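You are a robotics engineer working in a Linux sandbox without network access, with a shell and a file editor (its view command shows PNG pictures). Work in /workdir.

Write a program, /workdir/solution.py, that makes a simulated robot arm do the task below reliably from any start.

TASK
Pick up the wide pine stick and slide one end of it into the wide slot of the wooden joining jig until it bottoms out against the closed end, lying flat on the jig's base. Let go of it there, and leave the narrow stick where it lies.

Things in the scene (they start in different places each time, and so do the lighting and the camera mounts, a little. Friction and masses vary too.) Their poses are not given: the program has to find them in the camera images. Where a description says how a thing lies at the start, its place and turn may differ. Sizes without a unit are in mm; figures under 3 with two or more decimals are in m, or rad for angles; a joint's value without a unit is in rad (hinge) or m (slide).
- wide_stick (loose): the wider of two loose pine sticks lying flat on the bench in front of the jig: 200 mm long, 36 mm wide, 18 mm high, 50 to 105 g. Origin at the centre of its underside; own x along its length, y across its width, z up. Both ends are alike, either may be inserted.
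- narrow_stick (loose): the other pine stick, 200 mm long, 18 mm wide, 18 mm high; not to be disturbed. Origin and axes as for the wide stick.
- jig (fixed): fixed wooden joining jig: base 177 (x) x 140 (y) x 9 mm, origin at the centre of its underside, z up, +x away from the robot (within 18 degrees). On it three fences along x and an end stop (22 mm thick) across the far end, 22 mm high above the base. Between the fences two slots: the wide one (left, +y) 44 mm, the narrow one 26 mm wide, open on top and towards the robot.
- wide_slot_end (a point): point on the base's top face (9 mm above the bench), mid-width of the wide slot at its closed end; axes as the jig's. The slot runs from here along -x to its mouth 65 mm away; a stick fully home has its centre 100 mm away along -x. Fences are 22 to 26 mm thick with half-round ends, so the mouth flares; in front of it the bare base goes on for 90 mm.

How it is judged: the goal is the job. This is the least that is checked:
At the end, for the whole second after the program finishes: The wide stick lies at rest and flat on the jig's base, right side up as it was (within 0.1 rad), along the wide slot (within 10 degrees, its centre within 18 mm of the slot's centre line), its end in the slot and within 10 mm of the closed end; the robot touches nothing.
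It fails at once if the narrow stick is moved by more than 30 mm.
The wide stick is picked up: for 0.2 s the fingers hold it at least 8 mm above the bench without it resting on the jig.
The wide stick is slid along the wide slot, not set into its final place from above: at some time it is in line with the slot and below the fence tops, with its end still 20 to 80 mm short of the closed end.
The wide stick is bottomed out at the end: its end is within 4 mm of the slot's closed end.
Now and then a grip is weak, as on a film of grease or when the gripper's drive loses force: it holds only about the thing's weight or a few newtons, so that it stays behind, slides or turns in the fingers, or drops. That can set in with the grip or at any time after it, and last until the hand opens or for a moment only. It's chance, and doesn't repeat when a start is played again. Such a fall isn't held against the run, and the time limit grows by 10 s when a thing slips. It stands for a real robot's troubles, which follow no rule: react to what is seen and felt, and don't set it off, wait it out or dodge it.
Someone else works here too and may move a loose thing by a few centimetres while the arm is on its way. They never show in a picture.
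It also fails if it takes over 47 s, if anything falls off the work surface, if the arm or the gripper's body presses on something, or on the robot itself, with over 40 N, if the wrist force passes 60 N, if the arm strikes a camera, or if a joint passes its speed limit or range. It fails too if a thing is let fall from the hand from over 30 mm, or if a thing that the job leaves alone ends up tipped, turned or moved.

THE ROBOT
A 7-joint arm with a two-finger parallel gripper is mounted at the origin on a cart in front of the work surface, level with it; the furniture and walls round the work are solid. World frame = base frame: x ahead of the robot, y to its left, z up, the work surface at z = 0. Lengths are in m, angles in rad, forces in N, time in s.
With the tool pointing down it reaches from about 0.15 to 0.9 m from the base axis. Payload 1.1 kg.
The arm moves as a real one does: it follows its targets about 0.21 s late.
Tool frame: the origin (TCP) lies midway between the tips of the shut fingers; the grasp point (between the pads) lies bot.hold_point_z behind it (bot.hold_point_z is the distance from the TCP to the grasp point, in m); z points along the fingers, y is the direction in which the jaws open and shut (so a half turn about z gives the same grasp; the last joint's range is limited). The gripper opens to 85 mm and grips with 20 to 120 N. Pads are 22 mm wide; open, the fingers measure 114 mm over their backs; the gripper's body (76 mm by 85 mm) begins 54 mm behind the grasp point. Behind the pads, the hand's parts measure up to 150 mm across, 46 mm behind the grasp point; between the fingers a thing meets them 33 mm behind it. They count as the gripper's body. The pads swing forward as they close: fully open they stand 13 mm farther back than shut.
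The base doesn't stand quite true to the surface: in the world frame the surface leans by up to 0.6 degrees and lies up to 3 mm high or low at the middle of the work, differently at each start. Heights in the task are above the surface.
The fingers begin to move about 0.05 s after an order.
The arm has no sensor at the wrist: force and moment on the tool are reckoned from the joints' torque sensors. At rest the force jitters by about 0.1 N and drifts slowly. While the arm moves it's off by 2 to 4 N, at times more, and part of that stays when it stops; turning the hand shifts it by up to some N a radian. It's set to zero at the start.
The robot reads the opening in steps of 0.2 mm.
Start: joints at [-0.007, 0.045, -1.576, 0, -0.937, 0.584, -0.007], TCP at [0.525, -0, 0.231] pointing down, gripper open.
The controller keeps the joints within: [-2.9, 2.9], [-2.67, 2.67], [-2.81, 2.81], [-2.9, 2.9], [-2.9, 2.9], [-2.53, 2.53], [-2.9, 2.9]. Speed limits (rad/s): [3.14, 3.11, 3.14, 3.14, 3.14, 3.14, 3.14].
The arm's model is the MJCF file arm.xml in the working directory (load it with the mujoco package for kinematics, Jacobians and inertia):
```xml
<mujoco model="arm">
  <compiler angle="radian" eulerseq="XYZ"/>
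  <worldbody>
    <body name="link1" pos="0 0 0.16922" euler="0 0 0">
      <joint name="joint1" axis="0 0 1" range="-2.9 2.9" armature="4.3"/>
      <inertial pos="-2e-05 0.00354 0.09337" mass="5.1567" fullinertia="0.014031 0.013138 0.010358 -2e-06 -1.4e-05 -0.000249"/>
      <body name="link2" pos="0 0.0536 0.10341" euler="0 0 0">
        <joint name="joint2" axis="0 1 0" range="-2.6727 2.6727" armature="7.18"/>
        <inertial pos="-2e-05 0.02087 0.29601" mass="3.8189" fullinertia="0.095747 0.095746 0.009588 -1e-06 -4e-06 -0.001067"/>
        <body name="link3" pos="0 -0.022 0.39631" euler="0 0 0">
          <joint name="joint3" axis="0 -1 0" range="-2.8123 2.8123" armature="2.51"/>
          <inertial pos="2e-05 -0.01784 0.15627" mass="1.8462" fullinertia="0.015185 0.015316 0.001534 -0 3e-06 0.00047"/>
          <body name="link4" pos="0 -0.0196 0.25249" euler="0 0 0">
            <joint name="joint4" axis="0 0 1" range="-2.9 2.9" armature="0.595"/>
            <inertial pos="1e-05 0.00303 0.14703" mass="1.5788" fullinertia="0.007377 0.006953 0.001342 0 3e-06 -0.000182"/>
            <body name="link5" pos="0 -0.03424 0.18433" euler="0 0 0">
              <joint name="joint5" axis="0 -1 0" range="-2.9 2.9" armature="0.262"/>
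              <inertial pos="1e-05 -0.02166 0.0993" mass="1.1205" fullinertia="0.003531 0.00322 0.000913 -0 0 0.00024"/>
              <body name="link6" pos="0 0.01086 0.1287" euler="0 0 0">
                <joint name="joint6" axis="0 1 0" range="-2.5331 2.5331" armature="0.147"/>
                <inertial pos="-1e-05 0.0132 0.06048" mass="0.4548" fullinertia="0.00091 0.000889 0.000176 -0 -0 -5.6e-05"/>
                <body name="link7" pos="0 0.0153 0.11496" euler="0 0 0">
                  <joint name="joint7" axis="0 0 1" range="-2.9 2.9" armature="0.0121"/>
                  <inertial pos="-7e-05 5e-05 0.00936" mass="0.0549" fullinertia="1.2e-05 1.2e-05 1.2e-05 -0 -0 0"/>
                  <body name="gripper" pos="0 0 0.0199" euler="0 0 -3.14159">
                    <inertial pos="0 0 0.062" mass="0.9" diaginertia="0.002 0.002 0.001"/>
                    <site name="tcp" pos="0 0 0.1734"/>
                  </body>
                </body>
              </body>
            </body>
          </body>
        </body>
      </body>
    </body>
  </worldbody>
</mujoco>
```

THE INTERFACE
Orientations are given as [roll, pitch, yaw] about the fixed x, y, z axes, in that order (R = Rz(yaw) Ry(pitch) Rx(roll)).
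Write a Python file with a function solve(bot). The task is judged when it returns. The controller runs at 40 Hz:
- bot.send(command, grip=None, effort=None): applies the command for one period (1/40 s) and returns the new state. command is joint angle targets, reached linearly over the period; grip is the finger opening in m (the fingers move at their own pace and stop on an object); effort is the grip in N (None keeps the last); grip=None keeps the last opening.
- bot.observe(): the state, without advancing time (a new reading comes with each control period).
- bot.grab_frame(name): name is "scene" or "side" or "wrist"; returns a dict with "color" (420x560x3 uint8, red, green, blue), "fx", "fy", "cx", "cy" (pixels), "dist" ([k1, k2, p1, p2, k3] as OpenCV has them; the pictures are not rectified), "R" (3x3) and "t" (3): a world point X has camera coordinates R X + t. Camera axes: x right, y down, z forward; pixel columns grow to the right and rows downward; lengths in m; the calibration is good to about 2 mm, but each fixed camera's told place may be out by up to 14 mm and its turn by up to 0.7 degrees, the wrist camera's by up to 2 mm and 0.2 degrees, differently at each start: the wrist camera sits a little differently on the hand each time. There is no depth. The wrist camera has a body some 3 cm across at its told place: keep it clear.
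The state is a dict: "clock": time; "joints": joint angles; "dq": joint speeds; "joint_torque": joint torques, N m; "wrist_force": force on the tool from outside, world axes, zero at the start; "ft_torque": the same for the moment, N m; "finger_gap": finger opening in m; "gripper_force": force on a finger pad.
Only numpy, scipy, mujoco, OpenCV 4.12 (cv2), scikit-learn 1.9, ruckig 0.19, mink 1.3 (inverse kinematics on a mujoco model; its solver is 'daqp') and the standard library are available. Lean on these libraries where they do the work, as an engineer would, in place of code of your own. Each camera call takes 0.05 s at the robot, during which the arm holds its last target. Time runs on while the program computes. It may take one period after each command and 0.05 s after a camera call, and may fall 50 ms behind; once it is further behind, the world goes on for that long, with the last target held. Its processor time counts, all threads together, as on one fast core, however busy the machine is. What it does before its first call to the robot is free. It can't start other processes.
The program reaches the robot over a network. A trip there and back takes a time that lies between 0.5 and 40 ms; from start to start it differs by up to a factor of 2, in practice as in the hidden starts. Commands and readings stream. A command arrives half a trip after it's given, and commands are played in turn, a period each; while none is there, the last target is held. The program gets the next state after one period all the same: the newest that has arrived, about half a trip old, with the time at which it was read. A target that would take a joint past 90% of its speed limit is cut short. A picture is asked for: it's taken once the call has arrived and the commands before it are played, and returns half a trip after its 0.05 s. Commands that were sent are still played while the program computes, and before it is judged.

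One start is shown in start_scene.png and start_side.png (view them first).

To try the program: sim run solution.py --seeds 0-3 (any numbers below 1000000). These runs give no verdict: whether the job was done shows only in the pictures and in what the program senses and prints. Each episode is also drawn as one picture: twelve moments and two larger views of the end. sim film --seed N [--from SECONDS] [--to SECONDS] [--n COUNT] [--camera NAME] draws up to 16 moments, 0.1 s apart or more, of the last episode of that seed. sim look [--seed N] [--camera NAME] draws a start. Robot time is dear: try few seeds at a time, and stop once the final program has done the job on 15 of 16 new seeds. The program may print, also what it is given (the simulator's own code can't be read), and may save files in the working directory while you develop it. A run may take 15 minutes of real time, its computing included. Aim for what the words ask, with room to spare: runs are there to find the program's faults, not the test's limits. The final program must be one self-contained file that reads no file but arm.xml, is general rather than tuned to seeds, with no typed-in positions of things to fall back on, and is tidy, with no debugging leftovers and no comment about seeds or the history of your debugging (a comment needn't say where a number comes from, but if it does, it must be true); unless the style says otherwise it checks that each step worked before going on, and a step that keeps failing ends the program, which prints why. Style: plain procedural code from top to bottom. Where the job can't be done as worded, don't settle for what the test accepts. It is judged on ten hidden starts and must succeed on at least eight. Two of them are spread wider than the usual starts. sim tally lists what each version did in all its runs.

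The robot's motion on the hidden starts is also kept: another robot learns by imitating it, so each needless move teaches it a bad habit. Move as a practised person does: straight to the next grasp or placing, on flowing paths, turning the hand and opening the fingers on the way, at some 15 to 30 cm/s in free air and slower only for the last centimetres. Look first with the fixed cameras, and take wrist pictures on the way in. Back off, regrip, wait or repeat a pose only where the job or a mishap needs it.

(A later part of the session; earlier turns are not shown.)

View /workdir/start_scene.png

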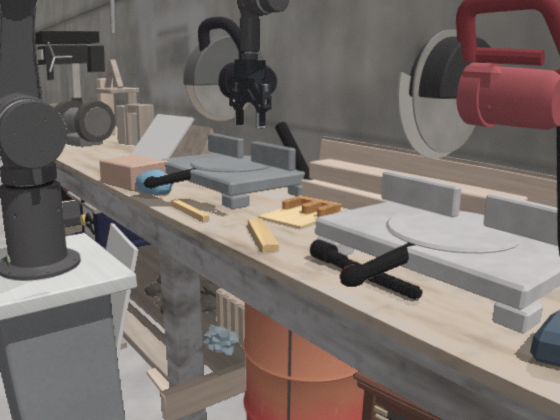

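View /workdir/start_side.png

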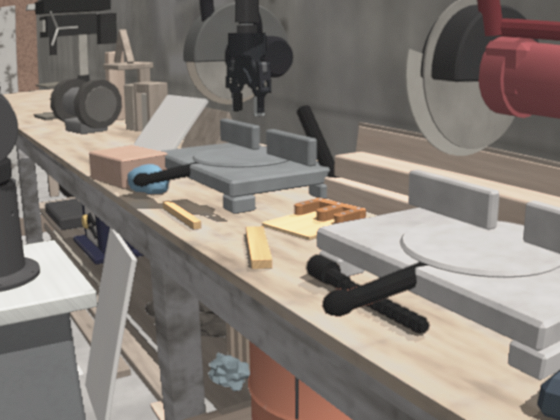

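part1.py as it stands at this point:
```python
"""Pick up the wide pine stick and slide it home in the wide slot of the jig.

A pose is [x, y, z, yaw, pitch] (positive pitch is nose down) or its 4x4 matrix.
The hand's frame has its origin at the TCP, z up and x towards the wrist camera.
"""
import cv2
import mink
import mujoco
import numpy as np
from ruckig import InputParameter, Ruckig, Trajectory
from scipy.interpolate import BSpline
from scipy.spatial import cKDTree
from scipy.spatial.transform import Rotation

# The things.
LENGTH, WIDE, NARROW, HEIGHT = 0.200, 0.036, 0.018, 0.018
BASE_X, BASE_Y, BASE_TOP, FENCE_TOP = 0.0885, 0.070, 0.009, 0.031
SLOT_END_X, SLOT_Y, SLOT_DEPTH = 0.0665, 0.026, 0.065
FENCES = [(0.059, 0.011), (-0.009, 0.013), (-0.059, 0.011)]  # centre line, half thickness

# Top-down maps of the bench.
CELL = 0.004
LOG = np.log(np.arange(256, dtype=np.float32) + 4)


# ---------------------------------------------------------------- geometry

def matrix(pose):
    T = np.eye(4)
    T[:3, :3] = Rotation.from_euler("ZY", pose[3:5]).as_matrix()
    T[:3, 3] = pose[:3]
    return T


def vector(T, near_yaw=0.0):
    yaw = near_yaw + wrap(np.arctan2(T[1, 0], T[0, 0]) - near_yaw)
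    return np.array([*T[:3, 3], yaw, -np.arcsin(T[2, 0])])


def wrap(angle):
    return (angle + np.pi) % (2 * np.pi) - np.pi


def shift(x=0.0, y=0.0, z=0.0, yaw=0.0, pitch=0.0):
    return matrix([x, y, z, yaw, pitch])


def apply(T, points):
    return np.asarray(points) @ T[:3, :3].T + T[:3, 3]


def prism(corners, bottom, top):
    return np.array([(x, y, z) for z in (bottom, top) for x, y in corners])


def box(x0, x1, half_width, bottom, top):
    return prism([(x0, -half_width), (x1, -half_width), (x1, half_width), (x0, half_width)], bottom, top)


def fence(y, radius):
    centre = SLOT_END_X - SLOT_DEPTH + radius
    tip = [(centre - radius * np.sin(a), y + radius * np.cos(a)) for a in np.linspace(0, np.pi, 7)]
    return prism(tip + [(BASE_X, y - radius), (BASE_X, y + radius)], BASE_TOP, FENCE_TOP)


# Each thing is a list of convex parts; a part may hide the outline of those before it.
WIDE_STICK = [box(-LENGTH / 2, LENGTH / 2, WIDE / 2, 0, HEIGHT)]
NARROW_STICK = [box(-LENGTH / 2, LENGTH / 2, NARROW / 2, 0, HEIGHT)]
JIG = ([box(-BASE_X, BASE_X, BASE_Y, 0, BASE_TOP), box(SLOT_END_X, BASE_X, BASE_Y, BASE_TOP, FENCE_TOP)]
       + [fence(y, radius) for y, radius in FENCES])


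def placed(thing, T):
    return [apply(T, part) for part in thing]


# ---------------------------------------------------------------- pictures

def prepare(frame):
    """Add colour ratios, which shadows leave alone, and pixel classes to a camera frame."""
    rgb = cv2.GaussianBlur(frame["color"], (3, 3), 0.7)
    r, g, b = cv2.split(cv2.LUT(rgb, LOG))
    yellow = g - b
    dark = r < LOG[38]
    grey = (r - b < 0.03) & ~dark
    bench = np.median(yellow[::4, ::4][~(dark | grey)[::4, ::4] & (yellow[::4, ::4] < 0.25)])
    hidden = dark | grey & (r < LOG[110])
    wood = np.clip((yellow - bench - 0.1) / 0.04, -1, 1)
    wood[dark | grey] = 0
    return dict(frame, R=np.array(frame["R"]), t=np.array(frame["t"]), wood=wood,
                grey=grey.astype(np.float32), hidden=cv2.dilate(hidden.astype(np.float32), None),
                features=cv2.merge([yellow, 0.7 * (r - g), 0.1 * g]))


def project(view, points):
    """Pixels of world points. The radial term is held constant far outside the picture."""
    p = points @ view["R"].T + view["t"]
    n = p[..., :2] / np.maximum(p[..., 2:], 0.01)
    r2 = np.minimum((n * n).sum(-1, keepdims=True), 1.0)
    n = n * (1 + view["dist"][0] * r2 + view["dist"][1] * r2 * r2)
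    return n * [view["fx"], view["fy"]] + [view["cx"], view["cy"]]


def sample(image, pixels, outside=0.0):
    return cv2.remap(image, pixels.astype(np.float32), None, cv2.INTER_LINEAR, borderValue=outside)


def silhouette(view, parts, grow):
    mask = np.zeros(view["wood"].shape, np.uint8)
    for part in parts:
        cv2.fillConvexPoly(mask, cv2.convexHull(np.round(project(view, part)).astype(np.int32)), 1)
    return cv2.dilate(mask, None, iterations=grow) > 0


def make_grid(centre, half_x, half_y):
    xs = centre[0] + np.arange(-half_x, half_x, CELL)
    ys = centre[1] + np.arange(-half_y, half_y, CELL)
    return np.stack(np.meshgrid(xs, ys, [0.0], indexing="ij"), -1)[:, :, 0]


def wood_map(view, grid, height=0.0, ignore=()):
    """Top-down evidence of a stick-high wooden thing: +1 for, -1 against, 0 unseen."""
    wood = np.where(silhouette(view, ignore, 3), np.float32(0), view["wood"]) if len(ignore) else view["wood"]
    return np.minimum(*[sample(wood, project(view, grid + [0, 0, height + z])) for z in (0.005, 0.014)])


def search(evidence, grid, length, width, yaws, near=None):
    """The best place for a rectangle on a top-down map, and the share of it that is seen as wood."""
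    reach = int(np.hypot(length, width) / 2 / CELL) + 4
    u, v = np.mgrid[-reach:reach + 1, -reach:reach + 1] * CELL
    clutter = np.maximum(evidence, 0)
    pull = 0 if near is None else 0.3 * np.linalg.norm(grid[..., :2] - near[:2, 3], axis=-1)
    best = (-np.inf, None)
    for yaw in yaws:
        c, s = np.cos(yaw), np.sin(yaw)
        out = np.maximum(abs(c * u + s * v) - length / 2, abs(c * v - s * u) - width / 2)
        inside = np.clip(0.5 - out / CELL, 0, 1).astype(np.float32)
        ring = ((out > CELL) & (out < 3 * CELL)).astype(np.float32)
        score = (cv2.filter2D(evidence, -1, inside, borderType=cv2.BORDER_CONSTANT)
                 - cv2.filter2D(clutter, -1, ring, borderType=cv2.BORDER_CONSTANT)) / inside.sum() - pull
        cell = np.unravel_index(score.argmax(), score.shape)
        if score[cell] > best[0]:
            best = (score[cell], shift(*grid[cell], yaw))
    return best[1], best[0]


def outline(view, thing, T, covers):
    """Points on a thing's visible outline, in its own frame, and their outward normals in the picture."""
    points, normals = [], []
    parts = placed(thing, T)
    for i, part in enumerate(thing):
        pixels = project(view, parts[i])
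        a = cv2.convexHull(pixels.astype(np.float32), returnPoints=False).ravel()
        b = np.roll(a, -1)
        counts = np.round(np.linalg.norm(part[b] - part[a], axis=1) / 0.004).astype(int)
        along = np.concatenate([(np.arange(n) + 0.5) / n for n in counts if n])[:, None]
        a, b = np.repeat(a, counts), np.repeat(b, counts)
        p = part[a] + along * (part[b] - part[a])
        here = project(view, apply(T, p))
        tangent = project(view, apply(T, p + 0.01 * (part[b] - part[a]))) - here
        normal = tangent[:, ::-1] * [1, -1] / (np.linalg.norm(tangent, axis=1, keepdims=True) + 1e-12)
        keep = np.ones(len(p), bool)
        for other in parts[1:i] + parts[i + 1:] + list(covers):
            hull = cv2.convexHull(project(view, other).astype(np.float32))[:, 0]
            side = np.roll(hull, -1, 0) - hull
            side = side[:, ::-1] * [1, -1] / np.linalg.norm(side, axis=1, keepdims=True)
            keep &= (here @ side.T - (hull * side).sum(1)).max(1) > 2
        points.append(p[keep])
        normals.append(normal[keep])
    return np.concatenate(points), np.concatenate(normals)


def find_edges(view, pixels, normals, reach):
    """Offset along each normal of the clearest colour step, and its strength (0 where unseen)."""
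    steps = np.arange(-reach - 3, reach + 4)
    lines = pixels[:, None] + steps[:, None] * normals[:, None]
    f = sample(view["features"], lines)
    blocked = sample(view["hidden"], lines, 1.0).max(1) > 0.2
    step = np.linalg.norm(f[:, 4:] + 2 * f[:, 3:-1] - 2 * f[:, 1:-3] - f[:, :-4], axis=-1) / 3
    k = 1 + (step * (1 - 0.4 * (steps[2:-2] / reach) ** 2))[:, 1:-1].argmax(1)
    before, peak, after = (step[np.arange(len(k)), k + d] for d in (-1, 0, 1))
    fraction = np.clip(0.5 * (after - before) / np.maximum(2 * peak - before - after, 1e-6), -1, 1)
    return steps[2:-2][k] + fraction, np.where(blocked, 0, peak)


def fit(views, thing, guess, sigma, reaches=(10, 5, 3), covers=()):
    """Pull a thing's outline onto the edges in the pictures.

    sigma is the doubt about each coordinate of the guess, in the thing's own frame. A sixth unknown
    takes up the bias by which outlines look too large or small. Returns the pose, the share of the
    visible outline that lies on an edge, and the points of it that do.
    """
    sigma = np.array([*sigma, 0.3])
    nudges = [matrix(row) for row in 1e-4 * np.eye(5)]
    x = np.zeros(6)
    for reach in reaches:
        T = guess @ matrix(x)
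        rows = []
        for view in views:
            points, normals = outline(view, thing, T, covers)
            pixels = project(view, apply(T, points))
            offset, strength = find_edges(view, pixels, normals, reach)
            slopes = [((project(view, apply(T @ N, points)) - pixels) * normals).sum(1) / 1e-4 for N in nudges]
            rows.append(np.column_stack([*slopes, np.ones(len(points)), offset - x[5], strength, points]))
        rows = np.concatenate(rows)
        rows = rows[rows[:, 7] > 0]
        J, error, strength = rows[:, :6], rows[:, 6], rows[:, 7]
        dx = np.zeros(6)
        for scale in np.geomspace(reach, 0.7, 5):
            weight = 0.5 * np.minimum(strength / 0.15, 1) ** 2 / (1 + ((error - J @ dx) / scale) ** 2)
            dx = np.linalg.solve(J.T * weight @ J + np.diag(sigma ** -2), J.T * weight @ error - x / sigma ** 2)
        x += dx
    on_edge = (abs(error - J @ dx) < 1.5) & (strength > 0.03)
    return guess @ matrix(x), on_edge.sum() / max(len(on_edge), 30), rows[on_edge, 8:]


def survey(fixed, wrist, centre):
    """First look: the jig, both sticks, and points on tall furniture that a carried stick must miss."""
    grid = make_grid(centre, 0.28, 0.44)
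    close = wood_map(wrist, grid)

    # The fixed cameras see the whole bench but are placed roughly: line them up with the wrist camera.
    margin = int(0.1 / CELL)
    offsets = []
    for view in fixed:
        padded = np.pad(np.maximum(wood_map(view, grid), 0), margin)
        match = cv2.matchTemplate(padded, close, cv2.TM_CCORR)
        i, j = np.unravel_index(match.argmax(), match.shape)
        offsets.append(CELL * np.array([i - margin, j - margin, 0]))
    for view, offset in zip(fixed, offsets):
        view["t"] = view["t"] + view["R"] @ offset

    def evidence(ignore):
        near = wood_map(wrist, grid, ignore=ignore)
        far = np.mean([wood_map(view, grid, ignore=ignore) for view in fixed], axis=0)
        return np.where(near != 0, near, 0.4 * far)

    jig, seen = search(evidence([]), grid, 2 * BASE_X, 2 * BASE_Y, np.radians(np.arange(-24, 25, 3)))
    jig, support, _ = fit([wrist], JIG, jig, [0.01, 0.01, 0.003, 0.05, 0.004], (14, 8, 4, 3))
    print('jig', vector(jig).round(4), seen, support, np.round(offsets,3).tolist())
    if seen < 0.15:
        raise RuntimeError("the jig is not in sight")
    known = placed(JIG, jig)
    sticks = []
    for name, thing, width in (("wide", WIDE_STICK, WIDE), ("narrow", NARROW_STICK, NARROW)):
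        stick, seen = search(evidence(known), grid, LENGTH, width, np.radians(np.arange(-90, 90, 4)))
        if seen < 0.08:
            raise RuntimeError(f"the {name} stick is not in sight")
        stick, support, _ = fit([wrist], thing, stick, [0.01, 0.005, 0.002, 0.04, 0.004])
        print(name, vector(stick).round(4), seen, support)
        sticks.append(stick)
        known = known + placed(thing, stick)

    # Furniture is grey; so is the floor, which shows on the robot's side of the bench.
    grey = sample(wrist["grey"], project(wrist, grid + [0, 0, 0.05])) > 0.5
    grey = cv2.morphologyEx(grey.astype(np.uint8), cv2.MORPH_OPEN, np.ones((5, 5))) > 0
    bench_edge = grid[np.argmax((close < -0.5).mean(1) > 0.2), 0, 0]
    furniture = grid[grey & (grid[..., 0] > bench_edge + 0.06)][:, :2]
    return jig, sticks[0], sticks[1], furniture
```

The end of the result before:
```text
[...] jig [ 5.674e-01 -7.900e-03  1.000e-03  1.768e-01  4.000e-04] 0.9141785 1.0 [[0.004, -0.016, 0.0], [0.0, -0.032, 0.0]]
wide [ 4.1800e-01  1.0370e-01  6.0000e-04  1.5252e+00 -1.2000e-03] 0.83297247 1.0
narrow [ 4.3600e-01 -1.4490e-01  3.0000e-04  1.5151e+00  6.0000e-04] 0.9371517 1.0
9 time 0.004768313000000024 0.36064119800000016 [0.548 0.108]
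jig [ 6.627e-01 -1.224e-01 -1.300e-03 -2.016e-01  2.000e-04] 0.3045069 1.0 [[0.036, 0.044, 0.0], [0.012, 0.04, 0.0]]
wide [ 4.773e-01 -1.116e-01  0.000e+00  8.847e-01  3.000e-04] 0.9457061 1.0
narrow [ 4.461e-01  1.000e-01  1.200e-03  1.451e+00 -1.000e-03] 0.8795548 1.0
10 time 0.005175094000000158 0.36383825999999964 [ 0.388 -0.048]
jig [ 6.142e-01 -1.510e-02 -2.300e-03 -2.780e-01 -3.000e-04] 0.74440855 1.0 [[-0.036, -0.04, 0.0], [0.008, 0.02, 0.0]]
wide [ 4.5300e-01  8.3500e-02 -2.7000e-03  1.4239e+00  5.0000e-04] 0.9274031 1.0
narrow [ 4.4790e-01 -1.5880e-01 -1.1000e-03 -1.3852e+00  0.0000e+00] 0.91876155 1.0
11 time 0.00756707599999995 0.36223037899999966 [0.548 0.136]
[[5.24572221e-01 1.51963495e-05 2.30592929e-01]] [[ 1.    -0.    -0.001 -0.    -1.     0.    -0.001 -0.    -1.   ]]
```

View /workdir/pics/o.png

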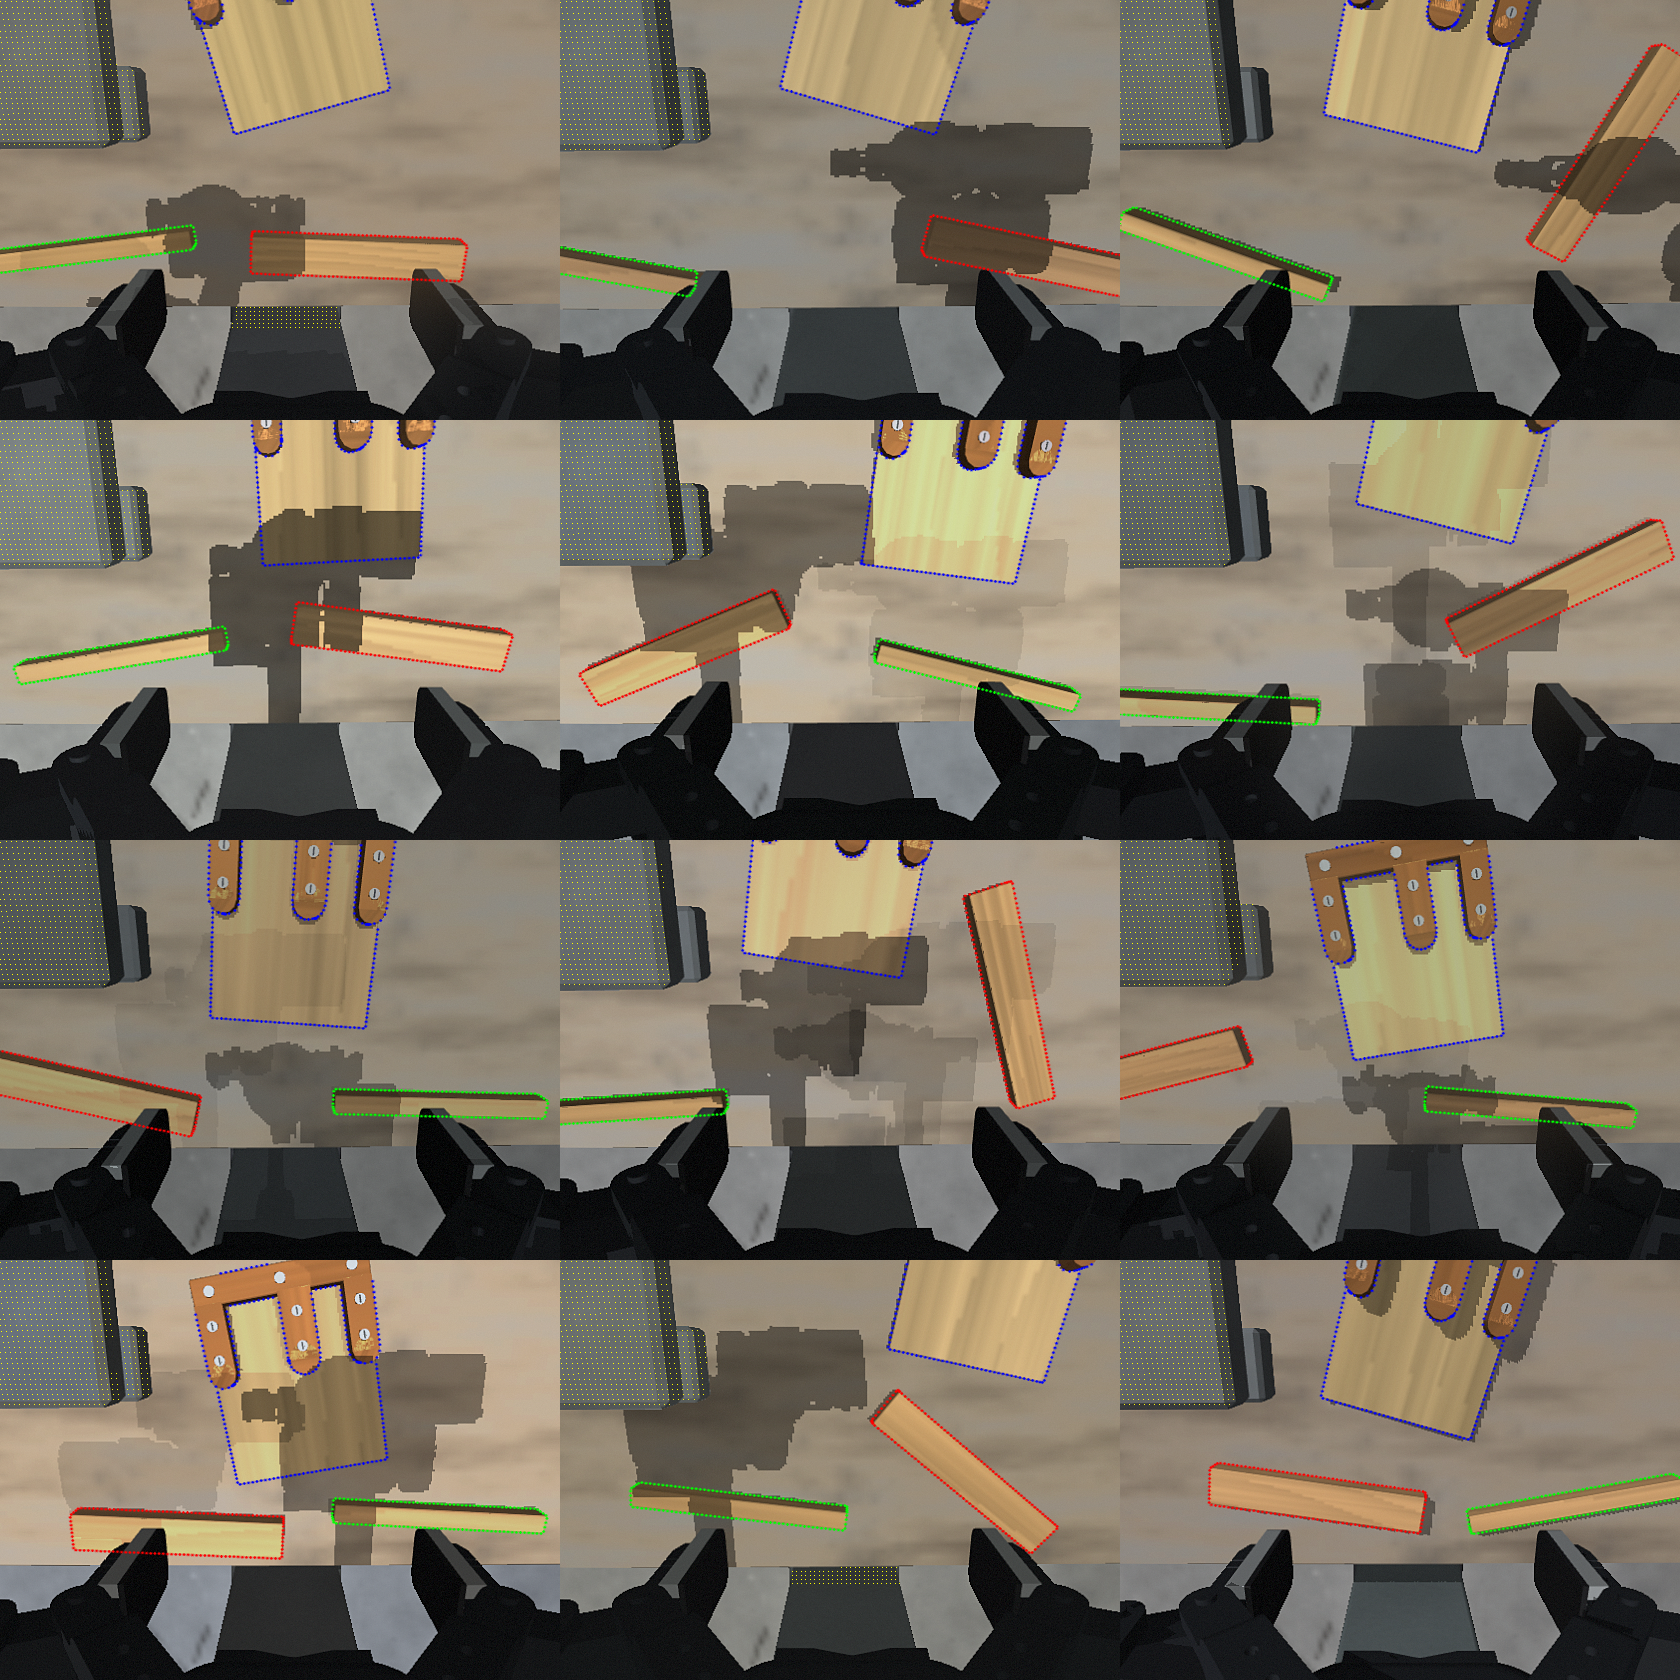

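```bash
cd /workdir; python - <<'E'
s=open('part1.py').read()
s=s.replace("""    bench_edge = grid[np.argmax((close < -0.5).mean(1) > 0.2), 0, 0]
    furniture = grid[grey & (grid[..., 0] > bench_edge + 0.06)][:, :2]
    return jig, sticks[0], sticks[1], furniture
""","""    furniture = grid[grey & (grid[..., 0] > min(T[0, 3] for T in sticks) + 0.05)][:, :2]
    return dict(jig=jig, stick=sticks[0], narrow=sticks[1], furniture=furniture, first_view=wrist)
""")
s=s.replace("""# Top-down maps""","""# The motion.
PERIOD = 1 / 40
METRIC = np.array([1, 1, 1, 0.16, 0.16])  # path length per unit of each pose coordinate
FAST, SLOW, CREEP, ACCELERATION = 0.28, 0.10, 0.025, 0.7
LOOK_HEIGHT = 0.085    # of the TCP over a stick, from where the wrist camera sees both its ends
GRIP_HEIGHT = 0.004    # of the TCP over the stick's underside
CARRY_HEIGHT = 0.042   # of the stick's underside: just over the fences, so a slip is only a short fall
ENTRY = 0.080          # from the stick's nose to the closed end, where it is set down in front of the mouth
EFFORT = 50
ATTEMPTS = 4

# Top-down maps""")
s+='''

def find_stick(view, scene, turn, tilt):
    """Find the wide stick again near where it was, turned by up to `turn` and tilted by about `tilt`."""
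    old = scene["stick"]
    _, _, z, yaw, pitch = vector(old)
    grid = make_grid(old[:2, 3], 0.17, 0.17)
    evidence = wood_map(view, grid, z, placed(JIG, scene["jig"]))
    guess, seen = search(evidence, grid, LENGTH, WIDE, yaw + np.arange(-turn, turn + 0.01, 0.07), old)
    stick, support, _ = fit([view], WIDE_STICK, guess @ shift(z=z, pitch=pitch),
                            [0.01, 0.005, 0.003 + 0.1 * tilt, 0.04, tilt], (16, 8, 4, 3))
    print('find', vector(stick).round(4), seen, support)
    return stick if seen > 0.05 and support > 0.6 else None


# ---------------------------------------------------------------- the arm

def connect(bot, model):
    state = bot.observe()
    config = mink.Configuration(model, np.array(state["joints"]))
    posture = mink.PostureTask(model, cost=0.01, gain=0.02)
    posture.set_target(config.q)
    arm = dict(bot=bot, state=state, config=config, sensed=mink.Configuration(model),
               tasks=[mink.FrameTask("tcp", "site", 1.0, 0.5), posture], limits=[mink.ConfigurationLimit(model)],
               pose=np.zeros(5), velocity=np.zeros(5), grip=None)
    arm["pose"] = vector(hand(arm))
    return arm


def hand(arm):
    """Where the hand is by the joint readings."""
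    arm["sensed"].update(np.array(arm["state"]["joints"]))
    return arm["sensed"].get_transform_frame_to_world("tcp", "site").as_matrix() @ TOOL_FLIP


def step(arm, pose):
    """Command a hand pose for one period."""
    arm["tasks"][0].set_target(mink.SE3.from_matrix(matrix(pose) @ TOOL_FLIP))
    for _ in range(2):
        rate = mink.solve_ik(arm["config"], arm["tasks"], PERIOD, "daqp", 1e-6, limits=arm["limits"])
        arm["config"].integrate_inplace(rate, PERIOD)
    arm["velocity"], arm["pose"] = (pose - arm["pose"]) / PERIOD, pose
    arm["state"] = arm["bot"].send(arm["config"].q, grip=arm["grip"], effort=EFFORT)


def curve(points):
    """A smooth path from the first point to the last that rounds the corners at the others."""
    degree = min(2, len(points) - 1)
    knots = np.r_[[0] * degree, np.linspace(0, 1, len(points) - degree + 1), [1] * degree]
    path = BSpline(knots, np.array(points), degree)(np.linspace(0, 1, 200))
    return path, np.r_[0, np.cumsum(np.linalg.norm(np.diff(path, axis=0) * METRIC, axis=1))]


def move(arm, poses, speed, end_speed=0.0, until=None):
    """Flow on from the present motion along `poses` (matrices). True if until() cut the move short."""
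    points = [arm["pose"]]
    start_speed = np.linalg.norm(arm["velocity"] * METRIC)
    for T in poses:
        points.append(vector(T, points[-1][3]))
    if start_speed > 0.005:
        lead = min(0.15, 0.4 * np.linalg.norm((points[1] - points[0]) * METRIC) / start_speed)
        points.insert(1, points[0] + lead * arm["velocity"])
    path, distance = curve(points)
    goal, timing = InputParameter(1), Trajectory(1)
    goal.current_position, goal.current_velocity = [0.0], [start_speed]
    goal.target_position = [distance[-1]]
    goal.target_velocity = [min(end_speed, max(start_speed, np.sqrt(0.2 * ACCELERATION * distance[-1])))]
    goal.max_velocity, goal.max_acceleration, goal.max_jerk = [speed], [ACCELERATION], [8.0]
    Ruckig(1).calculate(goal, timing)
    for t in np.linspace(0, timing.duration, max(round(timing.duration / PERIOD), 1) + 1)[1:]:
        s = timing.at_time(t)[0][0]
        step(arm, np.array([np.interp(s, distance, column) for column in path.T]))
        if until is not None and until():
            return True
    return False


def wait(arm, until, timeout):
    """Hold the commanded pose. True if until() came about in time."""
    for _ in range(round(timeout / PERIOD)):
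        step(arm, arm["pose"])
        if until():
            return True
    return False


def arrived(arm):
    return np.linalg.norm((vector(hand(arm), arm["pose"][3]) - arm["pose"]) * METRIC) < 0.0015


def holding(arm):
    return abs(arm["state"]["finger_gap"] - WIDE) < 0.005


def force(arm):
    return np.array(arm["state"]["wrist_force"])


def look(arm):
    return prepare(arm["bot"].grab_frame("wrist"))


# ---------------------------------------------------------------- plans

def in_slot(scene, short, height, pitch=0.0):
    """Pose of a stick in line with the slot, its nose `short` of the closed end and `height` over the base."""
    return scene["jig"] @ shift(SLOT_END_X - short, SLOT_Y, BASE_TOP + height, pitch=pitch) @ shift(-LENGTH / 2)


def nose_in_slot(scene, stick):
    """The reverse of in_slot: short, sideways, height, yaw and pitch."""
    x, y, z, yaw, pitch = vector(np.linalg.inv(scene["jig"]) @ stick @ shift(LENGTH / 2))
    return SLOT_END_X - x, y - SLOT_Y, z - BASE_TOP, yaw, pitch


def footprint(T, length, width):
    u, v = np.meshgrid(np.linspace(-0.5, 0.5, 41) * length, np.linspace(-0.5, 0.5, 2 + int(width / 0.01)) * width)
    return apply(T, np.column_stack([u.ravel(), v.ravel(), np.zeros(u.size)]))


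def gliding(scene, short, height):
    """As in_slot, with the tail raised where it or the fingers would pass near the narrow stick."""
    narrow = footprint(scene["narrow"], LENGTH, NARROW)
    x, y, _ = apply(np.linalg.inv(in_slot(scene, short, height)), narrow).T
    under = (abs(y) < WIDE / 2 + 0.025) & (abs(x) < LENGTH / 2 + 0.02) | (abs(y) < 0.06) & (abs(x) < 0.03)
    rise = max(HEIGHT + 0.006 - BASE_TOP - height, 0)
    pitch = np.arctan2(rise, np.clip(LENGTH / 2 - x[under].max(), 0.08, LENGTH)) if under.any() else 0.0
    return in_slot(scene, short, height, pitch)


def carry_route(scene, stick):
    """Stick poses from where it lies to above the slot's entry, and their cost: length and nearness to furniture."""
    start, end = vector(stick), vector(in_slot(scene, ENTRY + 0.005, CARRY_HEIGHT - BASE_TOP))
    top = np.array([*start[:2], max(end[2], start[2] + 0.025), start[3], 0.0])
    routes = []
    for sideways, onward in ((0.5, 0.5), (0.7, 0.3), (0.85, 0.1)):
        via = top + (end - top) * [onward, sideways, 0, onward, 0]
        path, distance = curve([start, top, via, end])
        cost = distance[-1]
        if len(scene["furniture"]):
            swept = np.concatenate([path[::5, :2] + along * np.c_[np.cos(path[::5, 3]), np.sin(path[::5, 3])]
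                                    for along in np.linspace(-LENGTH / 2, LENGTH / 2, 7)])
            room = cKDTree(scene["furniture"]).query(swept, distance_upper_bound=0.05)[0]
            cost += 10 * np.maximum(0.05 - room, 0).max()
        routes.append((cost, [matrix(top), matrix(via), matrix(end)]))
    return min(routes, key=lambda route: route[0])


def choose_nose(scene, stick):
    """Either end may go in: point the stick's x axis to the end with the better route."""
    return min((stick, stick @ shift(yaw=np.pi)), key=lambda T: carry_route(scene, T)[0])


def plan_grip(scene):
    """Hand pose and opening: at the stick's middle unless a neighbour leaves the fingers no room there."""
    stick = scene["stick"]
    neighbours = footprint(scene["narrow"], LENGTH, NARROW)
    if stick[2, 3] - scene["jig"][2, 3] < BASE_TOP - GRIP_HEIGHT:
        neighbours = np.r_[neighbours, footprint(scene["jig"], 2 * BASE_X, 2 * BASE_Y)]
    x, y, _ = apply(np.linalg.inv(stick), neighbours).T
    room = {along: abs(y[abs(x - along) < 0.018]).min(initial=1.0) for along in (0.0, -0.02, 0.015, -0.04)}
    along = max(room, key=lambda a: min(room[a], 0.043))
    return stick @ shift(along, z=GRIP_HEIGHT), np.clip(2 * (room[along] - 0.018), WIDE + 0.01, WIDE + 0.03)


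# ---------------------------------------------------------------- steps of the job

def pick(arm, scene):
    """Go to the stick, checking on the way down that it is still there, and grip it.

    Returns the stick's pose in the hand, or None.
    """
    grasp, arm["grip"] = plan_grip(scene)
    if arm["pose"][2] > grasp[2, 3] + LOOK_HEIGHT + 0.04:
        move(arm, [shift(z=LOOK_HEIGHT + 0.05) @ grasp, shift(z=LOOK_HEIGHT - 0.015) @ grasp], FAST, 0.12)
        stick = find_stick(look(arm), scene, 0.56, 0.004)
        if stick is None:
            return None
        scene["stick"] = stick
    for _ in range(3):
        grasp, arm["grip"] = plan_grip(scene)
        move(arm, [shift(z=0.045) @ grasp, shift(z=0.022) @ grasp], 0.15, 0.07)
        view = look(arm)
        stick, support, _ = fit([view], WIDE_STICK, scene["stick"], [0.003, 0.003, 0.001, 0.02, 0.004], (8, 4))
        print('low', vector(stick).round(4), support)
        if support > 0.75:
            scene["stick"] = stick
            break
        return None
    grasp, _ = plan_grip(scene)
    level = force(arm)[2]
    if move(arm, [grasp], SLOW, until=lambda: force(arm)[2] - level > 12):
        step(arm, vector(hand(arm), arm["pose"][3]))
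    wait(arm, lambda: hand(arm)[2, 3] < arm["pose"][2] + 0.006, 0.5)
    arm["grip"] = 0.0
    if not wait(arm, lambda: holding(arm) and arm["state"]["gripper_force"] > 0.6 * EFFORT, 1.0) and not holding(arm):
        return None
    stick, support, _ = fit([look(arm)], WIDE_STICK, scene["stick"], [0.003, 0.003, 0.001, 0.03, 0.004], (12, 5, 3))
    print('gripped', vector(stick).round(4), support, vector(np.linalg.inv(hand(arm)) @ stick).round(4))
    scene["stick"] = stick
    return np.linalg.inv(hand(arm)) @ stick


def solve(bot):
    cv2.setNumThreads(1)
    arm = connect(bot, mujoco.MjModel.from_xml_path("arm.xml"))
    fixed = [prepare(bot.grab_frame(name)) for name in ("scene", "side")]
    scene = survey(fixed, look(arm), arm["pose"][:2] + [0.04, 0])
    scene["stick"] = choose_nose(scene, scene["stick"])
    held = pick(arm, scene)
    to_hand = np.linalg.inv(held)
    move(arm, [T @ to_hand for T in carry_route(scene, scene["stick"])[1]], FAST, 0.06, lambda: not holding(arm))
    view = look(arm)
    h = hand(arm)
    print('cam in hand', [(np.linalg.inv(h) @ np.r_[-v['R'].T @ v['t'], 1]).round(4) for v in (view,)])
    jig, support, _ = fit([scene["first_view"], view], JIG, scene["jig"], [0.003, 0.003, 0.003, 0.01, 0.004], (8, 3), placed(WIDE_STICK, h @ held))
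    print('jig2', vector(jig).round(4), support)
    scene["jig"] = jig
    move(arm, [gliding(scene, *p) @ to_hand for p in ((ENTRY, 0.006), (0.05, 0.003), (0.02, 0.003))], SLOW, CREEP)
    f0 = force(arm)
    print('push', arm['state']['clock'])
    move(arm, [in_slot(scene, -0.006, 0.003) @ to_hand], CREEP, until=lambda: (f0 - force(arm)) @ jig[:3, 0] > 8)
    print('hit', arm['state']['clock'], np.round(nose_in_slot(scene, hand(arm) @ held), 4))
    step(arm, vector(hand(arm), arm["pose"][3]))
    wait(arm, lambda: False, 0.6)
    f0 = force(arm)
    move(arm, [shift(z=-0.008) @ matrix(arm["pose"])], 0.01, until=lambda: force(arm)[2] - f0[2] > 6)
    print('touch', arm['state']['clock'], np.round(nose_in_slot(scene, hand(arm) @ held), 4))
    step(arm, vector(hand(arm), arm["pose"][3]))
    wait(arm, lambda: False, 0.6)
    scene["stick"] = hand(arm) @ held
    arm["grip"] = WIDE + 0.02
    wait(arm, lambda: arm["state"]["finger_gap"] > WIDE + 0.008, 0.6)
    move(arm, [shift(z=0.12) @ matrix(arm["pose"])], FAST)
    stick = find_stick(look(arm), scene, 0.2, 0.01)
    print(np.round(nose_in_slot(scene, stick), 4))
'''
s=s.replace("EFFORT = 50\n","EFFORT = 50\nTOOL_FLIP = np.diag([1.0, -1.0, -1.0, 1.0])  # between the hand's frame and the tool frame\n")
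open('solution.py','w').write(s)
E
cat > mkdev.py <<'E'
import sys
extra=open(sys.argv[1]).read() if len(sys.argv)>1 else ''
open('dev.py','w').write(open('solution.py').read()+'''
import pickle, os, time, traceback
np.set_printoptions(suppress=True, linewidth=200)
_solve=solve
HOOK=None
class Rec:
    def __init__(s,b): s.b=b; s.log=[]; s.frames=[]; s.last=None
    def observe(s): s.last=s.b.observe(); return s.last
    def send(s,q,grip=None,effort=None):
        if HOOK: grip=HOOK(s,grip)
        s.last=s.b.send(q,grip=grip,effort=effort); s.log.append((np.array(q),grip,s.last)); return s.last
    def grab_frame(s,n):
        a=s.b.observe(); f=s.b.grab_frame(n); s.frames.append((n,f,a,s.b.observe())); return f
def solve(bot):
    r=Rec(bot)
    try: _solve(r)
    except Exception: print(traceback.format_exc())
    os.makedirs('runs',exist_ok=True); k=len(os.listdir('runs')); print('run file',k,'clock',r.last['clock'])
    pickle.dump((r.log,r.frames),open(f'runs/r{k}.pkl','wb'))
'''+extra)
E
python mkdev.py; sim run dev.py --seeds 0-1
```

```text
seed 0: ran (12.02 s, 0.41 s of it while the program computed)
  peaks (forces smoothed over 0.04 s; joint_speed as a share of its limit): {'wrist_N': 22.84, 'joint_speed': 0.33}
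  printed:
    jig [ 0.6562 -0.0351  0.0024 -0.2833  0.    ] 0.5610358 1.0 [[0.032, 0.024, 0.0], [-0.012, -0.024, 0.0]]
    wide [ 0.435  -0.1749 -0.0006  1.3546 -0.    ] 0.9191934 1.0
    narrow [ 0.4227  0.2364 -0.0003  1.3781 -0.0001] 0.5914453 1.0
    find [ 0.4362 -0.1713  0.0028 -1.7888  0.0008] 0.954942254470946 1.0
    low [ 0.4362 -0.1715  0.0023 -1.789   0.0011] 1.0
    gripped [ 0.4357 -0.1714  0.0018 -1.7881  0.0017] 1.0 [-0.0002 -0.0012 -0.0053  0.0012  0.0011]
    cam in hand [array([0.0695, 0.0082, 0.1434, 1.    ])]
    jig2 [ 0.6566 -0.0353  0.0021 -0.2833  0.0001] 0.9849624060150376
    push 6.4583
    hit 7.5583 [-0.0003 -0.0002  0.0024  0.0002  0.0034]
    touch 8.9083 [-0.0002 -0.0007 -0.0001  0.0006  0.0082]
    find [ 0.6317 -0.0005  0.012  -0.263   0.0068] 0.22496895850636733 0.6016949152542372
    [0.0002 0.0025 0.0002 0.0203 0.0067]
    run file 1 clock 10.6333
seed 1: ran (11.48 s, 0.42 s of it while the program computed)
  peaks (forces smoothed over 0.04 s; joint_speed as a share of its limit): {'wrist_N': 23.99, 'joint_speed': 0.51}
  printed:
    jig [ 0.6557  0.0027 -0.0006  0.2741  0.0001] 0.6517433 0.9891304347826086 [[0.008, -0.008, 0.0], [-0.004, -0.044, 0.0]]
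    wide [ 0.4363 -0.0667  0.0014 -1.6113 -0.0012] 0.9180043 0.9523809523809523
    narrow [ 0.4415  0.1883 -0.001  -1.4412 -0.    ] 0.8365594 1.0
    find [ 0.4367 -0.0679  0.0013  1.5304  0.0015] 0.9123953020665861 1.0
    low [ 0.4369 -0.0679  0.001   1.5301  0.0018] 1.0
    gripped [ 0.4367 -0.0679  0.0006  1.531   0.0021] 1.0 [ 0.0001  0.0006 -0.0052  0.0003  0.0001]
    cam in hand [array([0.0714, 0.001 , 0.1434, 1.    ])]
    jig2 [ 0.6559  0.0025 -0.0008  0.2771  0.0003] 1.0
    push 5.8417
    hit 6.9417 [-0.0004  0.0002  0.0024 -0.0004  0.0037]
    touch 8.3917 [-0.0004  0.0005 -0.0004 -0.0009  0.0025]
    find [0.616  0.0199 0.0092 0.2829 0.0009] 0.21940241339618485 0.847457627118644
    [0.0002 0.0022 0.0009 0.0059 0.0006]
    run file 0 clock 10.0917
seed 0 drawn, picture: /workdir/pics/film_14_0.png
seed 1 drawn, picture: /workdir/pics/film_14_1.png
2 run
```

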